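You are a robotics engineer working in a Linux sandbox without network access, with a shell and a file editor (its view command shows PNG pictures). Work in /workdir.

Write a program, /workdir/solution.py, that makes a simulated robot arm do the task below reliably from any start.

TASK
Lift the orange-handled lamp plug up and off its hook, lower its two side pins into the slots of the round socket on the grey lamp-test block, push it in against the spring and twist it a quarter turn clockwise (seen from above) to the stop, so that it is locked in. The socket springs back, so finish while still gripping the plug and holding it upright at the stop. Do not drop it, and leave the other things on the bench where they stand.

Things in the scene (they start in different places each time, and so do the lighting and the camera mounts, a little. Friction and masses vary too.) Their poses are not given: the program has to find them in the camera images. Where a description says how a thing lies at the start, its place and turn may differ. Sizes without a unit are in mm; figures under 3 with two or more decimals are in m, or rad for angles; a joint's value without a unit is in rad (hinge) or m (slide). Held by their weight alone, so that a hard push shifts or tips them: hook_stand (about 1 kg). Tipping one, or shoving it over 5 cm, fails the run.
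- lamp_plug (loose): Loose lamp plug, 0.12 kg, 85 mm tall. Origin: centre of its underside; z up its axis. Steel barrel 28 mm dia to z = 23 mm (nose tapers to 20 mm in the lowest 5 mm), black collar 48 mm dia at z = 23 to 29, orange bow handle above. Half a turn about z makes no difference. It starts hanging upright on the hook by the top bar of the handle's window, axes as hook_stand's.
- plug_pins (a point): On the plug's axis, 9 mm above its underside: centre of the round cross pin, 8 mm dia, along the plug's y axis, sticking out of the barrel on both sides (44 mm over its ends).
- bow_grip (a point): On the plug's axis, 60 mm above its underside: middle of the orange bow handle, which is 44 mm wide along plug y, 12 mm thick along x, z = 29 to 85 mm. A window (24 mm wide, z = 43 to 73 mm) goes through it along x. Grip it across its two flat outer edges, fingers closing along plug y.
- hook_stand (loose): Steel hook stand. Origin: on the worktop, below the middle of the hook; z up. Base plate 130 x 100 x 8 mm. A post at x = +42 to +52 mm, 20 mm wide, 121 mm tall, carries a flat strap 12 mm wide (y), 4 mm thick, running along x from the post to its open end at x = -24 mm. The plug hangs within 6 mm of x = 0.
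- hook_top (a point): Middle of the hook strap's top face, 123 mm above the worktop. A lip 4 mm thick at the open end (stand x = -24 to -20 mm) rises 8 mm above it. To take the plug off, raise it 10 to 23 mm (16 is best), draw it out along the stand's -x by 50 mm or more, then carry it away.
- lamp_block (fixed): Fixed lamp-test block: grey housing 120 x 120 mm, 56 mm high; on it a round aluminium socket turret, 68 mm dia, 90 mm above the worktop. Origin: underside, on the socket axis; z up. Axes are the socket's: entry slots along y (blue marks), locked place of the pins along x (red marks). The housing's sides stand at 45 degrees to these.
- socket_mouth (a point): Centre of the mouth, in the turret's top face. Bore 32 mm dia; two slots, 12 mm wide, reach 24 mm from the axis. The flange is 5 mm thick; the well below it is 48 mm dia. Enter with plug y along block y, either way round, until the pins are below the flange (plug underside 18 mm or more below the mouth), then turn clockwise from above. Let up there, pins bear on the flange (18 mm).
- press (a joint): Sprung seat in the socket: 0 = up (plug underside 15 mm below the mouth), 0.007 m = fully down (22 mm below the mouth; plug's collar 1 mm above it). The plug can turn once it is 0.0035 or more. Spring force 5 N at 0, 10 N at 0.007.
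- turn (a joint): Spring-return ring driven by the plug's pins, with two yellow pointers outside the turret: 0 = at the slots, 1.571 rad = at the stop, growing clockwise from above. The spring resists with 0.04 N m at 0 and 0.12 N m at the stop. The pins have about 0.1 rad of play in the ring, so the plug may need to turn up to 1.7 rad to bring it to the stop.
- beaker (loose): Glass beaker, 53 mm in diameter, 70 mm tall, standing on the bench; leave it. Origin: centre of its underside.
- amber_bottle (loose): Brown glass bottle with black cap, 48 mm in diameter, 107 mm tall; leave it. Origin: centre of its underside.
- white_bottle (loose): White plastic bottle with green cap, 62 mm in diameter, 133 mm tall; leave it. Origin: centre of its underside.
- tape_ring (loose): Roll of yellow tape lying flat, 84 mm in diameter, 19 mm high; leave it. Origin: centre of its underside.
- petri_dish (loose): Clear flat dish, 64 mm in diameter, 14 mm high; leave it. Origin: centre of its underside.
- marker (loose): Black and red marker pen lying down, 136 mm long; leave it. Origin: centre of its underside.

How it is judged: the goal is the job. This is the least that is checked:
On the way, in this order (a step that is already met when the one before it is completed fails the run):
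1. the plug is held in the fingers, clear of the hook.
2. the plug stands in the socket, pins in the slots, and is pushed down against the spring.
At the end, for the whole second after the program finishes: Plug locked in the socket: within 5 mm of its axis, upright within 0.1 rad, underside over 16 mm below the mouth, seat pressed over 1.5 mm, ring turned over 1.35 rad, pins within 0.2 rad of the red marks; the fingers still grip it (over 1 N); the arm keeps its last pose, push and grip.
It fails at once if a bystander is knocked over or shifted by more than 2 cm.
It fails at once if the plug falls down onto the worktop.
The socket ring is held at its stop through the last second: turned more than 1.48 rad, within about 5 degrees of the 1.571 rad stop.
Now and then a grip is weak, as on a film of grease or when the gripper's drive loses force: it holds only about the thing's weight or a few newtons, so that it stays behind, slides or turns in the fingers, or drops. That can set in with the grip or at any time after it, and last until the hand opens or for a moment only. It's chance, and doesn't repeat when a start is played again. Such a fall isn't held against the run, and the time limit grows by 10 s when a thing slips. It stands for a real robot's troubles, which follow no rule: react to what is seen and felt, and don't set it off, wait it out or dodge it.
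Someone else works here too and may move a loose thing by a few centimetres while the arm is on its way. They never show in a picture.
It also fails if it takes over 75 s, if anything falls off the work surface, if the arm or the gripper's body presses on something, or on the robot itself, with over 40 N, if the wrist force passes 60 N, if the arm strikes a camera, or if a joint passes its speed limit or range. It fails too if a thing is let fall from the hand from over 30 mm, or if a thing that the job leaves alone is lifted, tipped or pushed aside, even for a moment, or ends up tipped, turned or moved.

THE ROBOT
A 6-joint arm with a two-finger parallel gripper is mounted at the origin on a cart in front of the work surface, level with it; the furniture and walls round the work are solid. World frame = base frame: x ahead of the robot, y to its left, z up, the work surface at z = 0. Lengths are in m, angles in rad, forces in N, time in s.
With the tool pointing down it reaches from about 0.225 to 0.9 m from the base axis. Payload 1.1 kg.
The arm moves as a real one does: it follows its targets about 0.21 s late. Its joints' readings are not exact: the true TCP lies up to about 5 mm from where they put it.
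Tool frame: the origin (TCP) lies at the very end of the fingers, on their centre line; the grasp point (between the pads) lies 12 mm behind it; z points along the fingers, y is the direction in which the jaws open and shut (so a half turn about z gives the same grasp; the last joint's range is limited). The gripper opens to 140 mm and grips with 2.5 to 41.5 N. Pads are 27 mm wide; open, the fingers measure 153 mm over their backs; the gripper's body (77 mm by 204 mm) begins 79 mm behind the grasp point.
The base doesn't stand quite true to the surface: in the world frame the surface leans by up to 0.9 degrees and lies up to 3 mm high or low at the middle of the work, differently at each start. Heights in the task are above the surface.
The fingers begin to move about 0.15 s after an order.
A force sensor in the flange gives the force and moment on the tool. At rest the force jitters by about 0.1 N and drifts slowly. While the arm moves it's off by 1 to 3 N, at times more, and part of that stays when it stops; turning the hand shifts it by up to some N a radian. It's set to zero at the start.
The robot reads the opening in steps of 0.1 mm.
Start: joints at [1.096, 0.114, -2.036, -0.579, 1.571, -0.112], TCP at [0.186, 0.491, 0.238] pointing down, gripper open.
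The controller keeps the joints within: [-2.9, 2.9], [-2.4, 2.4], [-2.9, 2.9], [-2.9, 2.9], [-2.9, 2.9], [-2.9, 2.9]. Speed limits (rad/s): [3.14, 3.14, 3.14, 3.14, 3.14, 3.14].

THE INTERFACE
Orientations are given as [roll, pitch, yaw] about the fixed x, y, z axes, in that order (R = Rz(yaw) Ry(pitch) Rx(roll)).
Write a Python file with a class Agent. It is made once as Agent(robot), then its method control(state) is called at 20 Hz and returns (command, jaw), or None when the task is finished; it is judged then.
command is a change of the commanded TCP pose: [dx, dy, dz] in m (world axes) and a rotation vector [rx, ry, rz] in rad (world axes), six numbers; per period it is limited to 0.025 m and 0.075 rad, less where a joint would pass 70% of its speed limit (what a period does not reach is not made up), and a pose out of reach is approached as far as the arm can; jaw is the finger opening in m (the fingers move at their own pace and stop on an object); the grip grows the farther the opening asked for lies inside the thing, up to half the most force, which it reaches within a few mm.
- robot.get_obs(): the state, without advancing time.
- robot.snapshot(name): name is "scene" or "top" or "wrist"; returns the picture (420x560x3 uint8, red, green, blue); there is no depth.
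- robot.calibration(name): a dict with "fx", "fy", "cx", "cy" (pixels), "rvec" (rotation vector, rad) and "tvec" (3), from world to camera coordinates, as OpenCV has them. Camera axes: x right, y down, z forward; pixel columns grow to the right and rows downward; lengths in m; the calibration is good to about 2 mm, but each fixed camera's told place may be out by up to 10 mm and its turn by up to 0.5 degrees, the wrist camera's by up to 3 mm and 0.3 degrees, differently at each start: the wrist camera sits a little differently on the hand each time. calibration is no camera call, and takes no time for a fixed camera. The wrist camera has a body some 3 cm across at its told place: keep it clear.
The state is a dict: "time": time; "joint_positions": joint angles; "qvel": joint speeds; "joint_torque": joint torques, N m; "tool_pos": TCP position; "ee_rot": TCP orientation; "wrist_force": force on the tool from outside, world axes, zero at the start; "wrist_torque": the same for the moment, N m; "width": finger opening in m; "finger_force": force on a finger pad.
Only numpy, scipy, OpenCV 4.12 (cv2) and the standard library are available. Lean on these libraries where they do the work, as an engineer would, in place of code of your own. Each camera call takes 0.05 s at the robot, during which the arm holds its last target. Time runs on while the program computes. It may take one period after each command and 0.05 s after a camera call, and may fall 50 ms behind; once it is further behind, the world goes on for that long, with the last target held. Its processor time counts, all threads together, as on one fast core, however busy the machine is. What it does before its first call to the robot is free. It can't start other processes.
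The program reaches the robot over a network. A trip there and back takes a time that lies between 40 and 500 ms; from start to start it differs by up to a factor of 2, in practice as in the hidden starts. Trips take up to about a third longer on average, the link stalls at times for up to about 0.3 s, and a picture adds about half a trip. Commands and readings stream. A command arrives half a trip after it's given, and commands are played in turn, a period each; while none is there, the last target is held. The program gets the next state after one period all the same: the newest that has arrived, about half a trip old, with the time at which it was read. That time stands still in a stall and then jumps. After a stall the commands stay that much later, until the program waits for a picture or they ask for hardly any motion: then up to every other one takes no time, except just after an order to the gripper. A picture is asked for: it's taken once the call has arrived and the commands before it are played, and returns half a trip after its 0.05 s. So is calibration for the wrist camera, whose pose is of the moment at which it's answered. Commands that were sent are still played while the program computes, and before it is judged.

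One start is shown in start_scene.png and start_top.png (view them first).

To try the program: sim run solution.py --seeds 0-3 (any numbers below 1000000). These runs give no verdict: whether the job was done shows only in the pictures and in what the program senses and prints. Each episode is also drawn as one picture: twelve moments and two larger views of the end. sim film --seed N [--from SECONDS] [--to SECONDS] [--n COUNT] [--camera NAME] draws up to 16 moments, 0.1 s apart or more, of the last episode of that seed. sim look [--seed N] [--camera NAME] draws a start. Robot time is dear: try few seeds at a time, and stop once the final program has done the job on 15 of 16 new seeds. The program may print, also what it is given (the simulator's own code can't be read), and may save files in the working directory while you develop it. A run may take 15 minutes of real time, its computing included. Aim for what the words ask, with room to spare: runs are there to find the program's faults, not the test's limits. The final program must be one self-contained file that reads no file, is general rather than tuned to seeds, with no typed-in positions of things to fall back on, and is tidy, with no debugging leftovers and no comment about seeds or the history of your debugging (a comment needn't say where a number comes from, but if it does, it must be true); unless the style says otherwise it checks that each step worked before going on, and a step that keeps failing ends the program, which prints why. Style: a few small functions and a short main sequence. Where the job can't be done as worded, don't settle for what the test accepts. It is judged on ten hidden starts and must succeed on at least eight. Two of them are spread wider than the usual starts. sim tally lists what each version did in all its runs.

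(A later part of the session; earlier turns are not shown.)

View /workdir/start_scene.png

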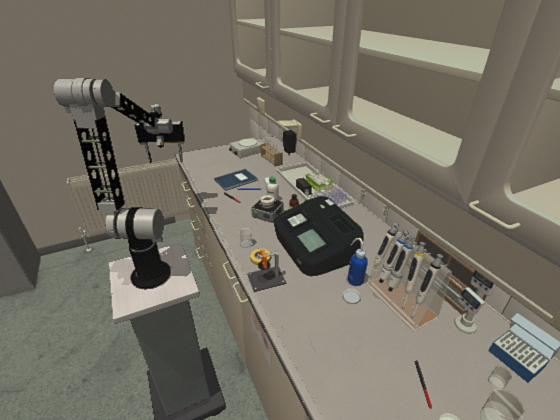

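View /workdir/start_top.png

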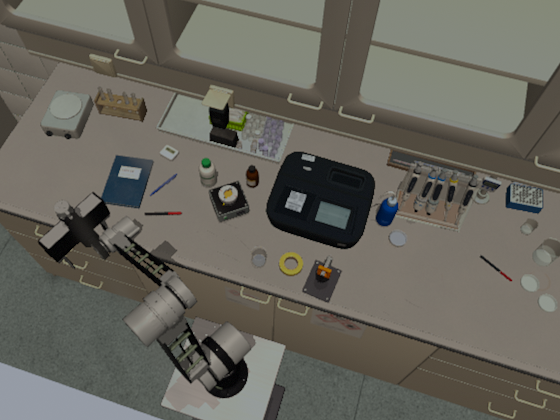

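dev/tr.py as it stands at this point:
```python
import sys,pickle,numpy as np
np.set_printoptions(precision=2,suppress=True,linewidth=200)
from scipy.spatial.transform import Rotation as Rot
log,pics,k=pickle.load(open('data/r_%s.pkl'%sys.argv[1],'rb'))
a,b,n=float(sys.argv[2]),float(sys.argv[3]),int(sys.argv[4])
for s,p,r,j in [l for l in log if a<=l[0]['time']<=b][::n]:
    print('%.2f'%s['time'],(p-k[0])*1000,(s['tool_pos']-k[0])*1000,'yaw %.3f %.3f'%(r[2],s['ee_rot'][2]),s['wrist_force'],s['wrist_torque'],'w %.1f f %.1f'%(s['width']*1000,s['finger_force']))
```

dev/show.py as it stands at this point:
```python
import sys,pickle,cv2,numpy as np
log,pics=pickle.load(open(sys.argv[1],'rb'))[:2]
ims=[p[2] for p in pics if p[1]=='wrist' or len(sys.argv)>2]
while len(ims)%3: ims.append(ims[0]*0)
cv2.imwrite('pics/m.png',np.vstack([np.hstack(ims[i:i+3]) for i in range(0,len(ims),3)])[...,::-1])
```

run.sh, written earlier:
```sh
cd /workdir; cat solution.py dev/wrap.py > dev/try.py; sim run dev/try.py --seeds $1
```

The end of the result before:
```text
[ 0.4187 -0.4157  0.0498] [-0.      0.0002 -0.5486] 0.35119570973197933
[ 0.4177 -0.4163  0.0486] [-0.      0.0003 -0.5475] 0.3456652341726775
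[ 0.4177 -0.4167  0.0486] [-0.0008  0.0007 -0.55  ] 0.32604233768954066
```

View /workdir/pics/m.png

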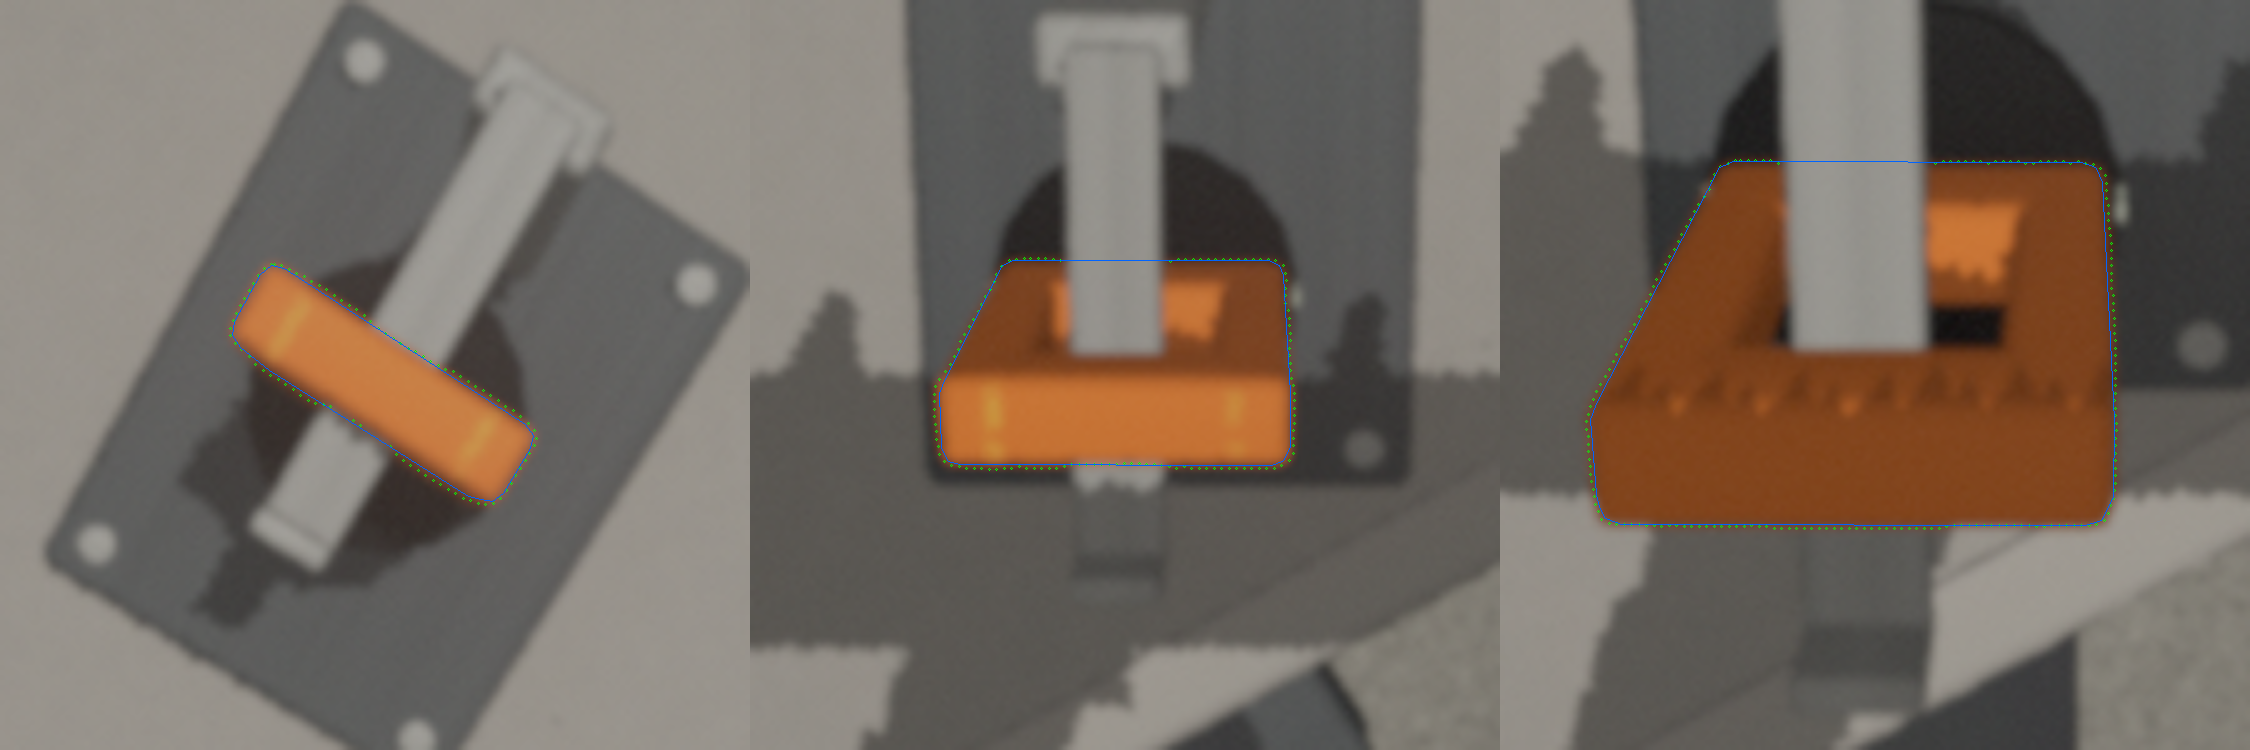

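```bash
cd /workdir; bash dev/run.sh 1
```

```text
seed 1: ran (44.69 s, 0.05 s of it while the program computed)
  peaks (forces smoothed over 0.04 s; joint_speed as a share of its limit): {'wrist_N': 20.71, 'joint_speed': 0.4}
  printed:
    id 225266656
    socket [ 0.4861  0.202   0.0868  1.6679  0.0033 -0.0018] 0.14783902038927405
    plug [ 0.4187 -0.4157  0.0497] [ 0.     -0.0002  2.593 ] 0.351232364395188
    strap -0.18848538 0.4270339
    plug [ 0.4177 -0.4164  0.0486] [ 0.0003 -0.0005  2.5906] 0.3567329147951147
    plug [ 0.4176 -0.4166  0.0485] [ 0.0006 -0.0011  2.5924] 0.3762923068368887
    grip 0.04392 20.73647439479828
    held 18.4833 [-0.0001 -0.0002 -0.0371] [-0.002   0.0168  0.0052] 0.2521046107321039
    held 19.8417 [ 0.     -0.0002 -0.0371] [-0.0017  0.0158  0.0048] 0.251504650227118
    held 21.8 [ 0.0002 -0.0003 -0.0371] [-0.003   0.0121  0.0001] 0.22467494726430318
    held 26.7083 [ 0.0002 -0.0003 -0.037 ] [-0.0023  0.0164  0.0018] 0.22685442888988555
    held 27.8833 [ 0.0001 -0.0003 -0.037 ] [-0.0024  0.0171  0.0006] 0.24472952694216107
    depth 0.022199999999999952 [-7.3371 -2.103  20.8531]
    turn 1.7780000000000002
    held 42.025 [-0.0013 -0.0004 -0.0368] [-0.0043  0.0386  0.0078] 0.23917802274872052
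seed 1 drawn, picture: /workdir/pics/film_7_1.png
1 run
```

```bash
cd /workdir; python3 dev/tr.py 225266656 16.5 22 4;echo;  python3 dev/tr.py 225266656 30 45 2; python3 dev/show.py data/r_225266656.pkl
```

View /workdir/pics/film_7_1.png

View /workdir/pics/m.png

```text
16.53 [ -68.35 -618.42    0.86] [ -68.38 -618.38    0.72] yaw -0.551 -0.551 [-9.26  2.49  0.29] [-0.    0.03 -0.1 ] w 99.9 f 0.0
16.75 [ -68.35 -618.42    0.86] [ -68.39 -618.37    0.69] yaw -0.551 -0.551 [-9.45  2.4   0.61] [ 0.    0.04 -0.09] w 62.2 f 0.0
16.92 [ -68.35 -618.42    0.86] [ -68.43 -618.42    0.7 ] yaw -0.551 -0.551 [-9.15  2.57  0.62] [-0.01  0.04 -0.08] w 43.9 f 20.7
17.14 [ -68.35 -618.42    0.86] [ -68.43 -618.41    0.7 ] yaw -0.551 -0.551 [-9.18  2.5   0.52] [ 0.    0.03 -0.11] w 43.9 f 20.7
17.35 [ -68.35 -618.42    0.86] [ -68.43 -618.42    0.7 ] yaw -0.551 -0.551 [-9.23  2.67  0.42] [ 0.    0.02 -0.08] w 43.9 f 20.7
17.52 [ -68.35 -618.42    0.86] [ -68.43 -618.42    0.7 ] yaw -0.551 -0.551 [-9.13  2.55  0.57] [-0.01  0.04 -0.1 ] w 43.9 f 20.7
17.73 [ -68.35 -618.42    0.86] [ -68.43 -618.42    0.7 ] yaw -0.551 -0.551 [-9.21  2.59  0.65] [ 0.01  0.04 -0.1 ] w 43.9 f 20.7
17.95 [ -68.35 -618.42    0.86] [ -68.43 -618.41    0.69] yaw -0.551 -0.551 [-9.25  2.72  0.68] [-0.01  0.05 -0.08] w 43.9 f 20.7
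18.15 [ -68.35 -618.42    0.86] [ -68.43 -618.41    0.71] yaw -0.551 -0.551 [-9.23  2.63  0.49] [-0.01  0.05 -0.1 ] w 43.9 f 20.7
18.63 [ -68.43 -618.42    3.47] [ -68.43 -618.41    0.7 ] yaw -0.551 -0.551 [-9.1   2.81  0.65] [-0.02  0.05 -0.11] w 43.9 f 20.7
18.83 [ -68.43 -618.42   12.03] [ -68.43 -618.42    0.7 ] yaw -0.551 -0.551 [-9.45  2.7   0.53] [-0.01  0.03 -0.08] w 43.9 f 20.7
19.03 [ -68.43 -618.42   16.71] [ -69.41 -617.21    3.75] yaw -0.551 -0.551 [-9.2   2.1  -1.68] [ 0.    0.03 -0.09] w 43.9 f 20.7
19.23 [ -68.43 -618.42   16.71] [ -68.61 -618.19   12.68] yaw -0.551 -0.551 [-8.13  1.87 -1.47] [ 0.01  0.03 -0.1 ] w 43.9 f 20.7
19.43 [ -68.43 -618.42   16.71] [ -68.48 -618.36   15.99] yaw -0.551 -0.551 [-8.13  2.28 -1.83] [ 0.01  0.04 -0.1 ] w 43.9 f 20.7
19.93 [ -69.37 -617.79   16.56] [ -68.44 -618.35   16.61] yaw -0.551 -0.551 [-8.71  1.9  -1.86] [ 0.01  0.06 -0.08] w 43.9 f 20.7
20.15 [ -76.31 -613.55   16.56] [ -68.39 -618.36   16.76] yaw -0.551 -0.551 [-8.81  1.95 -2.09] [ 0.02  0.05 -0.08] w 43.9 f 20.7
20.35 [ -88.16 -606.31   16.56] [ -71.11 -616.81   17.05] yaw -0.551 -0.551 [-8.29  2.24 -1.88] [-0.01  0.03 -0.07] w 43.9 f 20.7
20.55 [-101.48 -598.16   16.57] [ -79.42 -611.65   16.79] yaw -0.551 -0.551 [-8.08  1.84 -1.08] [-0.01  0.04 -0.08] w 43.9 f 20.7
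20.75 [-112.39 -591.5    16.57] [ -90.97 -604.63   16.78] yaw -0.551 -0.551 [-8.79  1.99 -1.58] [ 0.    0.05 -0.1 ] w 43.9 f 20.7
20.94 [-117.71 -588.25   16.57] [-102.91 -597.33   16.8 ] yaw -0.551 -0.551 [-8.6   2.52 -1.51] [-0.    0.05 -0.08] w 43.9 f 20.7
21.13 [-117.94 -588.1    16.57] [-112.07 -591.73   16.79] yaw -0.551 -0.551 [-8.75  2.42 -1.82] [ 0.02  0.06 -0.08] w 43.9 f 20.7
21.35 [-117.94 -588.1    16.57] [-116.83 -588.79   16.75] yaw -0.551 -0.551 [-8.75  2.49 -1.38] [-0.    0.03 -0.1 ] w 43.9 f 20.7
21.85 [-117.81 -588.14   18.22] [-117.82 -588.13   16.67] yaw -0.551 -0.551 [-8.43  2.41 -1.03] [-0.01  0.02 -0.08] w 43.9 f 20.7

30.03 [-0.12 -0.73 34.44] [-0.16 -0.76 35.79] yaw 1.667 1.667 [ 1.81  2.27 -1.21] [-0.01 -0.   -0.01] w 43.9 f 20.7
30.13 [-0.12 -0.73 34.04] [-0.17 -0.77 35.38] yaw 1.667 1.667 [ 1.74  2.29 -1.24] [ 0.   -0.01 -0.01] w 43.9 f 20.7
30.23 [-0.12 -0.73 33.64] [-0.16 -0.76 34.99] yaw 1.667 1.667 [ 1.81  2.64 -1.23] [-0.01  0.   -0.03] w 43.9 f 20.7
30.33 [-0.12 -0.73 33.24] [-0.17 -0.76 34.59] yaw 1.667 1.667 [ 1.56  2.49 -1.18] [ 0.01  0.   -0.01] w 43.9 f 20.7
30.43 [-0.12 -0.73 32.84] [-0.16 -0.76 34.19] yaw 1.667 1.667 [ 2.28  2.62 -1.19] [-0.01 -0.01 -0.02] w 43.9 f 20.7
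30.53 [-0.12 -0.73 32.44] [-0.16 -0.76 33.8 ] yaw 1.667 1.667 [ 2.07  2.93 -1.26] [ 0.01  0.01 -0.03] w 43.9 f 20.7
30.63 [-0.12 -0.73 32.04] [-0.17 -0.77 33.38] yaw 1.667 1.667 [ 2.26  2.56 -1.23] [-0.    0.   -0.03] w 43.9 f 20.7
30.73 [-0.12 -0.73 31.64] [-0.17 -0.76 33.02] yaw 1.667 1.667 [ 2.08  2.88 -1.25] [-0.02 -0.   -0.03] w 43.9 f 20.7
30.83 [-0.12 -0.73 31.24] [-0.17 -0.76 32.59] yaw 1.667 1.667 [ 2.22  2.57 -1.05] [-0.    0.   -0.03] w 43.9 f 20.7
30.93 [-0.12 -0.73 30.84] [-0.16 -0.77 32.22] yaw 1.667 1.667 [ 2.33  2.54 -1.27] [-0.01 -0.01 -0.04] w 43.9 f 20.7
31.03 [-0.12 -0.73 30.44] [-0.18 -0.77 31.78] yaw 1.667 1.667 [ 2.09  2.35 -1.28] [-0.   -0.   -0.03] w 43.9 f 20.7
31.12 [-0.12 -0.73 30.04] [-0.16 -0.77 31.42] yaw 1.667 1.667 [ 2.07  2.38 -1.28] [-0.   -0.01 -0.04] w 43.9 f 20.7
31.21 [-0.12 -0.73 29.64] [-0.16 -0.76 31.09] yaw 1.667 1.667 [ 1.91  2.67 -1.24] [-0.   -0.   -0.02] w 43.9 f 20.7
31.32 [-0.12 -0.73 29.24] [-0.16 -0.76 30.62] yaw 1.667 1.667 [ 1.64  2.27 -1.29] [-0.    0.   -0.02] w 43.9 f 20.7
31.42 [-0.12 -0.73 28.84] [-0.15 -0.76 30.26] yaw 1.667 1.667 [ 2.06  2.12 -0.87] [ 0.   -0.01 -0.01] w 43.9 f 20.7
31.53 [-0.12 -0.73 28.44] [-0.16 -0.76 29.79] yaw 1.667 1.667 [ 1.77  2.07 -1.18] [ 0.02 -0.01 -0.03] w 43.9 f 20.7
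31.62 [-0.12 -0.73 28.04] [-0.16 -0.77 29.46] yaw 1.667 1.667 [ 1.52  2.28 -1.07] [-0.01 -0.   -0.02] w 43.9 f 20.7
31.70 [-0.12 -0.73 27.64] [-0.16 -0.76 29.13] yaw 1.667 1.667 [ 1.32  2.14 -0.98] [-0.01  0.02 -0.02] w 43.9 f 20.7
31.82 [-0.12 -0.73 27.24] [-0.17 -0.76 28.62] yaw 1.667 1.667 [ 1.28  2.28 -1.04] [ 0.   -0.01 -0.01] w 43.9 f 20.7
31.93 [-0.12 -0.73 26.84] [-0.17 -0.77 28.18] yaw 1.667 1.667 [ 1.52  2.48 -1.22] [-0.02  0.01 -0.01] w 43.9 f 20.7
32.03 [-0.12 -0.73 26.44] [-0.17 -0.76 27.78] yaw 1.667 1.667 [ 1.56  2.39 -1.15] [ 0.01  0.01 -0.01] w 43.9 f 20.7
32.12 [-0.12 -0.73 26.04] [-0.17 -0.77 27.42] yaw 1.667 1.667 [ 1.7   2.24 -1.27] [-0.01  0.   -0.02] w 43.9 f 20.7
32.23 [-0.12 -0.73 25.64] [-0.17 -0.76 26.99] yaw 1.667 1.667 [ 1.48  2.13 -0.93] [-0.02 -0.   -0.01] w 43.9 f 20.7
32.33 [-0.12 -0.73 25.24] [-0.16 -0.76 26.59] yaw 1.667 1.667 [ 1.68  2.28 -1.03] [-0.02 -0.   -0.01] w 43.9 f 20.7
32.42 [-0.12 -0.73 24.84] [-0.16 -0.77 26.22] yaw 1.667 1.667 [ 1.56  2.62 -1.04] [ 0.   -0.01 -0.03] w 43.9 f 20.7
32.52 [-0.12 -0.73 24.44] [-0.17 -0.76 25.82] yaw 1.667 1.667 [ 1.56  2.46 -0.79] [ 0.   -0.01 -0.02] w 43.9 f 20.7
32.62 [-0.12 -0.73 24.04] [-0.17 -0.76 25.46] yaw 1.667 1.667 [ 1.23  2.32 -1.  ] [ 0.01  0.   -0.01] w 43.9 f 20.7
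32.73 [-0.12 -0.73 23.64] [-0.17 -0.76 24.99] yaw 1.667 1.667 [ 1.29  2.   -0.76] [ 0.02 -0.01 -0.01] w 43.9 f 20.7
32.83 [-0.12 -0.73 23.24] [-0.16 -0.77 24.62] yaw 1.667 1.667 [ 1.59  2.34 -0.95] [-0.    0.01 -0.02] w 43.9 f 20.7
32.93 [-0.12 -0.73 22.84] [ 0.13 -0.68 24.5 ] yaw 1.667 1.667 [1.19 2.17 1.37] [-0.02  0.11 -0.  ] w 43.9 f 20.7
33.02 [-0.12 -0.73 22.44] [ 0.39 -0.59 24.48] yaw 1.667 1.667 [0.82 2.07 2.96] [-0.05  0.2  -0.  ] w 43.9 f 20.7
33.13 [-0.12 -0.73 22.04] [ 0.62 -0.52 24.31] yaw 1.667 1.667 [0.65 1.67 3.66] [-0.05  0.23 -0.02] w 43.9 f 20.7
33.23 [-0.12 -0.73 21.64] [ 0.63 -0.51 23.89] yaw 1.667 1.667 [0.69 1.88 4.41] [-0.04  0.18  0.01] w 43.9 f 20.7
33.32 [-0.12 -0.73 21.24] [ 0.61 -0.52 23.42] yaw 1.667 1.667 [1.24 2.   4.4 ] [-0.03  0.12 -0.02] w 43.9 f 20.7
33.42 [-0.12 -0.73 20.84] [ 0.59 -0.54 22.93] yaw 1.667 1.667 [1.44 2.15 4.64] [-0.02  0.05  0.  ] w 43.9 f 20.7
33.52 [-0.12 -0.73 20.44] [ 0.58 -0.54 22.49] yaw 1.667 1.667 [1.42 2.54 4.94] [ 0.01 -0.02 -0.01] w 43.9 f 20.7
33.61 [-0.12 -0.73 20.04] [ 0.55 -0.55 22.13] yaw 1.667 1.667 [1.59 2.27 5.29] [ 0.03 -0.08  0.01] w 43.9 f 20.7
33.73 [-0.12 -0.73 19.64] [ 0.54 -0.56 21.65] yaw 1.667 1.667 [2.4  2.34 5.52] [ 0.05 -0.15 -0.02] w 43.9 f 20.7
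33.83 [-0.12 -0.73 19.24] [ 0.54 -0.55 21.22] yaw 1.667 1.667 [2.21 2.41 5.56] [ 0.04 -0.09 -0.02] w 43.9 f 20.7
33.93 [-0.12 -0.73 18.84] [ 0.56 -0.56 20.85] yaw 1.667 1.667 [1.84 2.19 6.13] [ 0.02 -0.05 -0.02] w 43.9 f 20.7
34.03 [-0.12 -0.73 18.44] [ 0.54 -0.56 20.47] yaw 1.667 1.667 [2.2  2.04 5.86] [ 0.03 -0.   -0.04] w 43.9 f 20.7
34.13 [-0.12 -0.73 18.04] [ 0.55 -0.54 20.11] yaw 1.667 1.667 [1.91 2.03 6.43] [ 0.03  0.04 -0.02] w 43.9 f 20.7
34.23 [-0.12 -0.73 17.64] [ 0.55 -0.54 19.72] yaw 1.667 1.667 [1.68 1.99 6.86] [ 0.    0.09 -0.02] w 43.9 f 20.7
34.33 [-0.12 -0.73 17.24] [ 0.55 -0.54 19.39] yaw 1.667 1.667 [1.44 1.86 7.25] [-0.02  0.13 -0.02] w 43.9 f 20.7
34.43 [-0.12 -0.73 16.84] [ 0.56 -0.54 18.98] yaw 1.667 1.667 [1.33 1.84 7.52] [-0.    0.16 -0.02] w 43.9 f 20.7
34.53 [-0.12 -0.73 16.44] [ 0.56 -0.54 18.6 ] yaw 1.667 1.667 [1.19 1.94 7.82] [-0.01  0.2  -0.  ] w 43.9 f 20.7
34.63 [-0.12 -0.73 16.04] [ 0.56 -0.53 18.23] yaw 1.667 1.667 [0.77 2.03 8.68] [-0.02  0.25 -0.02] w 43.9 f 20.7
34.73 [-0.12 -0.73 15.64] [ 0.55 -0.53 17.85] yaw 1.667 1.667 [0.78 1.83 8.19] [-0.03  0.29 -0.01] w 43.9 f 20.7
34.83 [-0.12 -0.73 15.24] [ 0.56 -0.53 17.51] yaw 1.667 1.667 [0.84 1.75 8.23] [-0.04  0.33 -0.02] w 43.9 f 20.7
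34.93 [-0.12 -0.73 14.84] [ 0.77 -0.46 17.37] yaw 1.667 1.667 [-0.16  1.29 11.  ] [-0.09  0.56 -0.01] w 43.9 f 20.7
34.99 [-0.12 -0.73 14.84] [ 0.93 -0.42 17.35] yaw 1.667 1.667 [-0.51  1.22 12.16] [-0.11  0.68 -0.03] w 43.9 f 20.7
35.13 [-0.12 -0.73 14.84] [ 1.16 -0.31 17.28] yaw 1.667 1.667 [-3.14  1.04 16.21] [-0.26  1.25 -0.03] w 43.9 f 20.7
35.23 [-0.12 -0.73 14.84] [ 1.25 -0.26 17.25] yaw 1.667 1.667 [-4.45  0.81 18.55] [-0.32  1.6  -0.01] w 43.9 f 20.7
35.33 [-0.12 -0.73 14.84] [ 1.29 -0.24 17.25] yaw 1.667 1.667 [-4.75  0.52 19.02] [-0.35  1.66 -0.01] w 43.9 f 20.7
35.42 [-0.12 -0.73 14.84] [ 1.31 -0.22 17.24] yaw 1.667 1.667 [-5.34  0.41 19.76] [-0.38  1.79 -0.01] w 43.9 f 20.7
35.53 [-0.14 -0.72 14.84] [ 1.32 -0.23 17.24] yaw 1.637 1.667 [-5.58  0.2  19.7 ] [-0.38  1.84 -0.02] w 43.9 f 20.7
35.63 [-0.18 -0.72 14.84] [ 1.32 -0.22 17.24] yaw 1.577 1.667 [-5.6   0.31 19.75] [-0.38  1.85 -0.01] w 43.9 f 20.7
35.73 [-0.23 -0.7  14.84] [ 1.32 -0.21 17.24] yaw 1.517 1.667 [-5.5   0.4  19.85] [-0.37  1.8  -0.01] w 43.9 f 20.7
35.83 [-0.27 -0.69 14.84] [ 1.41 -0.06 17.25] yaw 1.457 1.647 [-4.19  2.19 17.57] [-0.15  1.44  0.02] w 43.9 f 20.7
35.92 [-0.31 -0.67 14.84] [ 1.49  0.14 17.27] yaw 1.397 1.615 [-3.9   1.85 17.62] [0.06 1.32 0.03] w 43.9 f 20.7
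36.02 [-0.35 -0.65 14.84] [ 1.55  0.26 17.29] yaw 1.337 1.566 [-3.44  2.11 16.07] [0.21 1.2  0.03] w 43.9 f 20.7
36.09 [-0.39 -0.63 14.84] [ 1.61  0.32 17.29] yaw 1.277 1.524 [-3.47  2.83 14.67] [0.26 1.12 0.08] w 43.9 f 20.7
36.23 [-0.42 -0.61 14.84] [ 1.65  0.26 17.29] yaw 1.217 1.442 [-3.16  1.53 15.62] [0.11 1.06 0.09] w 43.9 f 20.7
36.33 [-0.46 -0.58 14.84] [ 1.64  0.2  17.28] yaw 1.157 1.388 [-3.48  0.56 15.88] [0.08 1.11 0.1 ] w 43.9 f 20.7
36.43 [-0.49 -0.55 14.84] [ 1.65  0.14 17.29] yaw 1.097 1.323 [-3.75  0.27 15.92] [0.12 1.09 0.08] w 43.9 f 20.7
36.52 [-0.52 -0.52 14.84] [ 1.65  0.12 17.29] yaw 1.037 1.273 [-3.93  0.76 15.15] [0.15 1.09 0.11] w 43.9 f 20.7
36.63 [-0.55 -0.49 14.84] [ 1.66 -0.03 17.28] yaw 0.977 1.202 [-5.24  0.71 16.28] [0.13 1.15 0.1 ] w 43.9 f 20.7
36.73 [-0.58 -0.45 14.84] [ 1.7  -0.14 17.28] yaw 0.917 1.142 [-4.59  0.53 16.07] [0.09 1.07 0.1 ] w 43.9 f 20.7
36.83 [-0.61 -0.42 14.84] [ 1.73 -0.24 17.29] yaw 0.857 1.082 [-5.18 -0.87 15.39] [0.04 0.98 0.11] w 43.9 f 20.7
36.92 [-0.63 -0.38 14.84] [ 1.71 -0.29 17.28] yaw 0.797 1.027 [-4.54 -0.49 15.86] [0.02 1.   0.12] w 43.9 f 20.7
37.03 [-0.65 -0.34 14.84] [ 1.69 -0.32 17.28] yaw 0.737 0.962 [-5.45 -1.15 15.91] [-0.04  1.    0.12] w 43.9 f 20.7
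37.13 [-0.67 -0.3  14.84] [ 1.68 -0.37 17.28] yaw 0.677 0.902 [-5.77 -0.84 14.93] [-0.1   1.    0.13] w 43.9 f 20.7
37.22 [-0.69 -0.26 14.84] [ 1.68 -0.48 17.28] yaw 0.617 0.852 [-5.82 -1.8  15.78] [-0.18  1.02  0.11] w 43.9 f 20.7
37.33 [-0.71 -0.22 14.84] [ 1.7  -0.59 17.27] yaw 0.557 0.787 [-5.61 -1.42 15.23] [-0.21  0.89  0.11] w 43.9 f 20.7
37.42 [-0.72 -0.18 14.84] [ 1.72 -0.68 17.27] yaw 0.497 0.726 [-5.56 -1.33 15.56] [-0.26  0.9   0.11] w 43.9 f 20.7
37.53 [-0.73 -0.13 14.84] [ 1.78 -0.76 17.25] yaw 0.437 0.661 [-5.87 -2.04 14.91] [-0.28  0.8   0.12] w 43.9 f 20.7
37.62 [-0.73 -0.09 14.84] [ 1.77 -0.76 17.24] yaw 0.377 0.606 [-5.85 -1.85 15.08] [-0.3   0.83  0.12] w 43.9 f 20.7
37.73 [-0.74 -0.04 14.84] [ 1.77 -0.81 17.22] yaw 0.317 0.541 [-6.75 -1.69 14.71] [-0.37  0.85  0.13] w 43.9 f 20.7
37.81 [-0.74 -0.01 14.84] [ 1.76 -0.89 17.22] yaw 0.267 0.496 [-6.85 -2.43 14.77] [-0.42  0.74  0.11] w 43.9 f 20.7
37.92 [-0.74  0.   14.84] [ 1.82 -0.99 17.2 ] yaw 0.255 0.431 [-6.85 -2.67 14.43] [-0.46  0.7   0.12] w 43.9 f 20.7
38.02 [-0.74  0.01 14.84] [ 1.87 -1.09 17.19] yaw 0.243 0.371 [-7.24 -3.18 14.31] [-0.55  0.65  0.09] w 43.9 f 20.7
38.13 [-0.74  0.02 14.84] [ 1.88 -1.22 17.16] yaw 0.231 0.311 [-7.67 -3.44 14.88] [-0.64  0.73  0.08] w 43.9 f 20.7
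38.23 [-0.74  0.03 14.84] [ 1.87 -1.27 17.16] yaw 0.219 0.281 [-7.23 -3.44 14.3 ] [-0.67  0.73  0.1 ] w 43.9 f 20.7
38.33 [-0.74  0.04 14.84] [ 1.87 -1.3  17.15] yaw 0.207 0.258 [-7.83 -3.92 14.62] [-0.68  0.73  0.09] w 43.9 f 20.7
38.43 [-0.74  0.05 14.84] [ 1.86 -1.31 17.15] yaw 0.195 0.241 [-8.04 -3.96 14.67] [-0.7   0.76  0.07] w 43.9 f 20.7
38.53 [-0.74  0.05 14.84] [ 1.85 -1.32 17.15] yaw 0.183 0.228 [-8.21 -3.47 14.82] [-0.71  0.75  0.08] w 43.9 f 20.7
38.63 [-0.74  0.06 14.84] [ 1.83 -1.32 17.14] yaw 0.171 0.215 [-8.11 -3.34 14.71] [-0.72  0.76  0.09] w 43.9 f 20.7
38.73 [-0.73  0.07 14.84] [ 1.83 -1.32 17.15] yaw 0.159 0.203 [-8.48 -3.29 15.35] [-0.72  0.79  0.11] w 43.9 f 20.7
38.83 [-0.73  0.08 14.84] [ 1.82 -1.33 17.14] yaw 0.147 0.191 [-8.65 -3.41 15.19] [-0.73  0.79  0.11] w 43.9 f 20.8
38.92 [-0.73  0.09 14.84] [ 1.82 -1.34 17.15] yaw 0.135 0.181 [-8.96 -3.55 15.05] [-0.75  0.81  0.09] w 43.9 f 20.8
38.92 [-0.73  0.1  14.84] [ 1.82 -1.34 17.15] yaw 0.123 0.181 [-8.96 -3.55 15.05] [-0.75  0.81  0.09] w 43.9 f 20.8
38.92 [-0.73  0.11 14.84] [ 1.82 -1.34 17.15] yaw 0.111 0.181 [-8.96 -3.55 15.05] [-0.75  0.81  0.09] w 43.9 f 20.8
39.23 [-0.73  0.12 14.84] [ 1.84 -1.37 17.13] yaw 0.099 0.147 [-9.09 -3.25 15.8 ] [-0.79  0.83  0.09] w 43.9 f 20.8
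39.33 [-0.73  0.12 14.84] [ 1.83 -1.37 17.13] yaw 0.087 0.143 [-9.32 -3.12 15.41] [-0.79  0.84  0.11] w 43.9 f 20.8
39.43 [-0.73  0.13 14.84] [ 1.84 -1.38 17.13] yaw 0.075 0.136 [-9.36 -3.34 15.37] [-0.8   0.84  0.09] w 43.9 f 20.8
39.52 [-0.72  0.14 14.84] [ 1.83 -1.38 17.13] yaw 0.063 0.127 [-9.38 -3.34 15.33] [-0.79  0.82  0.1 ] w 43.9 f 20.8
39.63 [-0.72  0.15 14.84] [ 1.82 -1.4  17.13] yaw 0.051 0.116 [-9.2  -3.6  15.54] [-0.81  0.85  0.1 ] w 43.9 f 20.8
39.73 [-0.72  0.16 14.84] [ 1.82 -1.42 17.12] yaw 0.039 0.104 [-9.78 -3.1  15.39] [-0.84  0.89  0.09] w 43.9 f 20.8
39.83 [-0.72  0.17 14.84] [ 1.82 -1.43 17.12] yaw 0.027 0.092 [-10.03  -3.41  14.86] [-0.85  0.84  0.11] w 43.9 f 20.8
39.85 [-0.72  0.18 14.84] [ 1.82 -1.44 17.12] yaw 0.015 0.090 [-10.16  -3.6   14.91] [-0.85  0.85  0.08] w 43.9 f 20.8
40.02 [-0.71  0.19 14.84] [ 1.82 -1.48 17.12] yaw 0.003 0.069 [-9.78 -3.98 15.  ] [-0.88  0.86  0.1 ] w 43.9 f 20.8
40.13 [-0.71  0.19 14.84] [ 1.81 -1.5  17.12] yaw -0.009 0.056 [-10.19  -3.57  15.48] [-0.91  0.9   0.09] w 43.9 f 20.8
40.23 [-0.71  0.2  14.84] [ 1.8  -1.52 17.11] yaw -0.021 0.044 [-10.66  -3.32  16.05] [-0.95  0.94  0.08] w 43.9 f 20.8
40.33 [-0.71  0.21 14.84] [ 1.8  -1.55 17.11] yaw -0.033 0.032 [-10.9   -3.89  15.53] [-0.98  0.99  0.08] w 43.9 f 20.8
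40.42 [-0.7   0.22 14.84] [ 1.8  -1.57 17.1 ] yaw -0.045 0.021 [-10.74  -3.65  15.99] [-1.01  1.02  0.1 ] w 43.9 f 20.8
40.52 [-0.7   0.23 14.84] [ 1.8  -1.59 17.09] yaw -0.057 0.010 [-10.59  -3.68  15.68] [-1.    0.97  0.1 ] w 43.9 f 20.8
40.62 [-0.7   0.24 14.84] [ 1.82 -1.61 17.1 ] yaw -0.069 -0.002 [-10.5   -3.88  16.28] [-1.03  1.    0.09] w 43.9 f 20.8
40.73 [-0.7   0.24 14.84] [ 1.79 -1.62 17.09] yaw -0.081 -0.016 [-11.02  -4.28  16.21] [-1.07  1.06  0.08] w 43.9 f 20.8
40.83 [-0.69  0.25 14.84] [ 1.79 -1.65 17.09] yaw -0.093 -0.028 [-11.11  -3.65  16.47] [-1.09  1.08  0.09] w 43.9 f 20.8
40.89 [-0.69  0.26 14.84] [ 1.79 -1.66 17.08] yaw -0.105 -0.035 [-11.18  -3.65  16.53] [-1.12  1.12  0.1 ] w 43.9 f 20.8
41.02 [-0.69  0.27 14.84] [ 1.79 -1.68 17.09] yaw -0.111 -0.051 [-11.19  -3.96  16.77] [-1.13  1.1   0.08] w 43.9 f 20.8
41.12 [-0.69  0.27 14.84] [ 1.77 -1.6  17.1 ] yaw -0.111 -0.061 [-11.01  -3.82  16.83] [-1.07  1.07  0.2 ] w 43.9 f 20.8
41.23 [-0.69  0.27 14.84] [ 1.73 -1.53 17.1 ] yaw -0.111 -0.075 [-11.06  -3.91  16.41] [-1.07  1.    0.29] w 43.9 f 20.8
41.32 [-0.69  0.27 14.84] [ 1.74 -1.49 17.1 ] yaw -0.111 -0.084 [-10.81  -3.39  16.01] [-1.02  0.88  0.41] w 43.9 f 20.8
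41.42 [-0.69  0.27 14.84] [ 1.74 -1.48 17.09] yaw -0.111 -0.096 [-10.94  -3.79  16.84] [-1.04  0.83  0.5 ] w 43.9 f 20.8
41.46 [-0.69  0.27 14.84] [ 1.74 -1.48 17.08] yaw -0.111 -0.099 [-10.88  -3.74  16.88] [-1.04  0.73  0.53] w 43.9 f 20.8
41.63 [-0.69  0.27 14.84] [ 1.75 -1.48 17.09] yaw -0.111 -0.107 [-10.18  -3.53  15.79] [-0.99  0.66  0.59] w 43.9 f 20.8
41.73 [-0.69  0.27 14.84] [ 1.75 -1.47 17.1 ] yaw -0.111 -0.109 [-10.32  -3.42  16.06] [-0.99  0.65  0.61] w 43.9 f 20.8
42.12 [ 1.74 -1.48 17.1 ] [ 1.75 -1.48 17.1 ] yaw -0.110 -0.110 [-10.2   -3.66  16.04] [-0.99  0.62  0.61] w 43.9 f 20.8
42.22 [ 1.74 -1.48 17.1 ] [ 1.74 -1.47 17.09] yaw -0.110 -0.110 [-10.24  -3.37  15.85] [-1.    0.64  0.62] w 43.9 f 20.8
42.33 [ 1.74 -1.48 17.1 ] [ 1.74 -1.47 17.09] yaw -0.110 -0.110 [-10.27  -3.47  15.79] [-0.99  0.64  0.63] w 43.9 f 20.8
42.42 [ 1.74 -1.48 17.1 ] [ 1.75 -1.46 17.1 ] yaw -0.110 -0.110 [-10.16  -3.45  15.93] [-1.    0.65  0.6 ] w 43.9 f 20.8
42.52 [ 1.74 -1.48 17.1 ] [ 1.74 -1.47 17.09] yaw -0.110 -0.110 [-10.22  -3.45  15.99] [-1.01  0.64  0.62] w 43.9 f 20.8
42.62 [ 1.74 -1.48 17.1 ] [ 1.74 -1.47 17.09] yaw -0.110 -0.110 [-10.23  -3.39  15.97] [-1.    0.64  0.64] w 43.9 f 20.8
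42.71 [ 1.74 -1.48 17.1 ] [ 1.74 -1.47 17.09] yaw -0.110 -0.110 [-10.29  -3.54  15.89] [-1.    0.64  0.61] w 43.9 f 20.8
42.81 [ 1.74 -1.48 17.1 ] [ 1.74 -1.47 17.1 ] yaw -0.110 -0.110 [-10.17  -3.65  15.83] [-1.    0.65  0.62] w 43.9 f 20.8
42.89 [ 1.74 -1.48 17.1 ] [ 1.74 -1.46 17.1 ] yaw -0.110 -0.110 [-10.49  -3.42  15.93] [-1.    0.63  0.62] w 43.9 f 20.8
43.02 [ 1.74 -1.48 17.1 ] [ 1.74 -1.47 17.1 ] yaw -0.110 -0.110 [-10.55  -3.56  16.06] [-1.01  0.64  0.61] w 43.9 f 20.8
```

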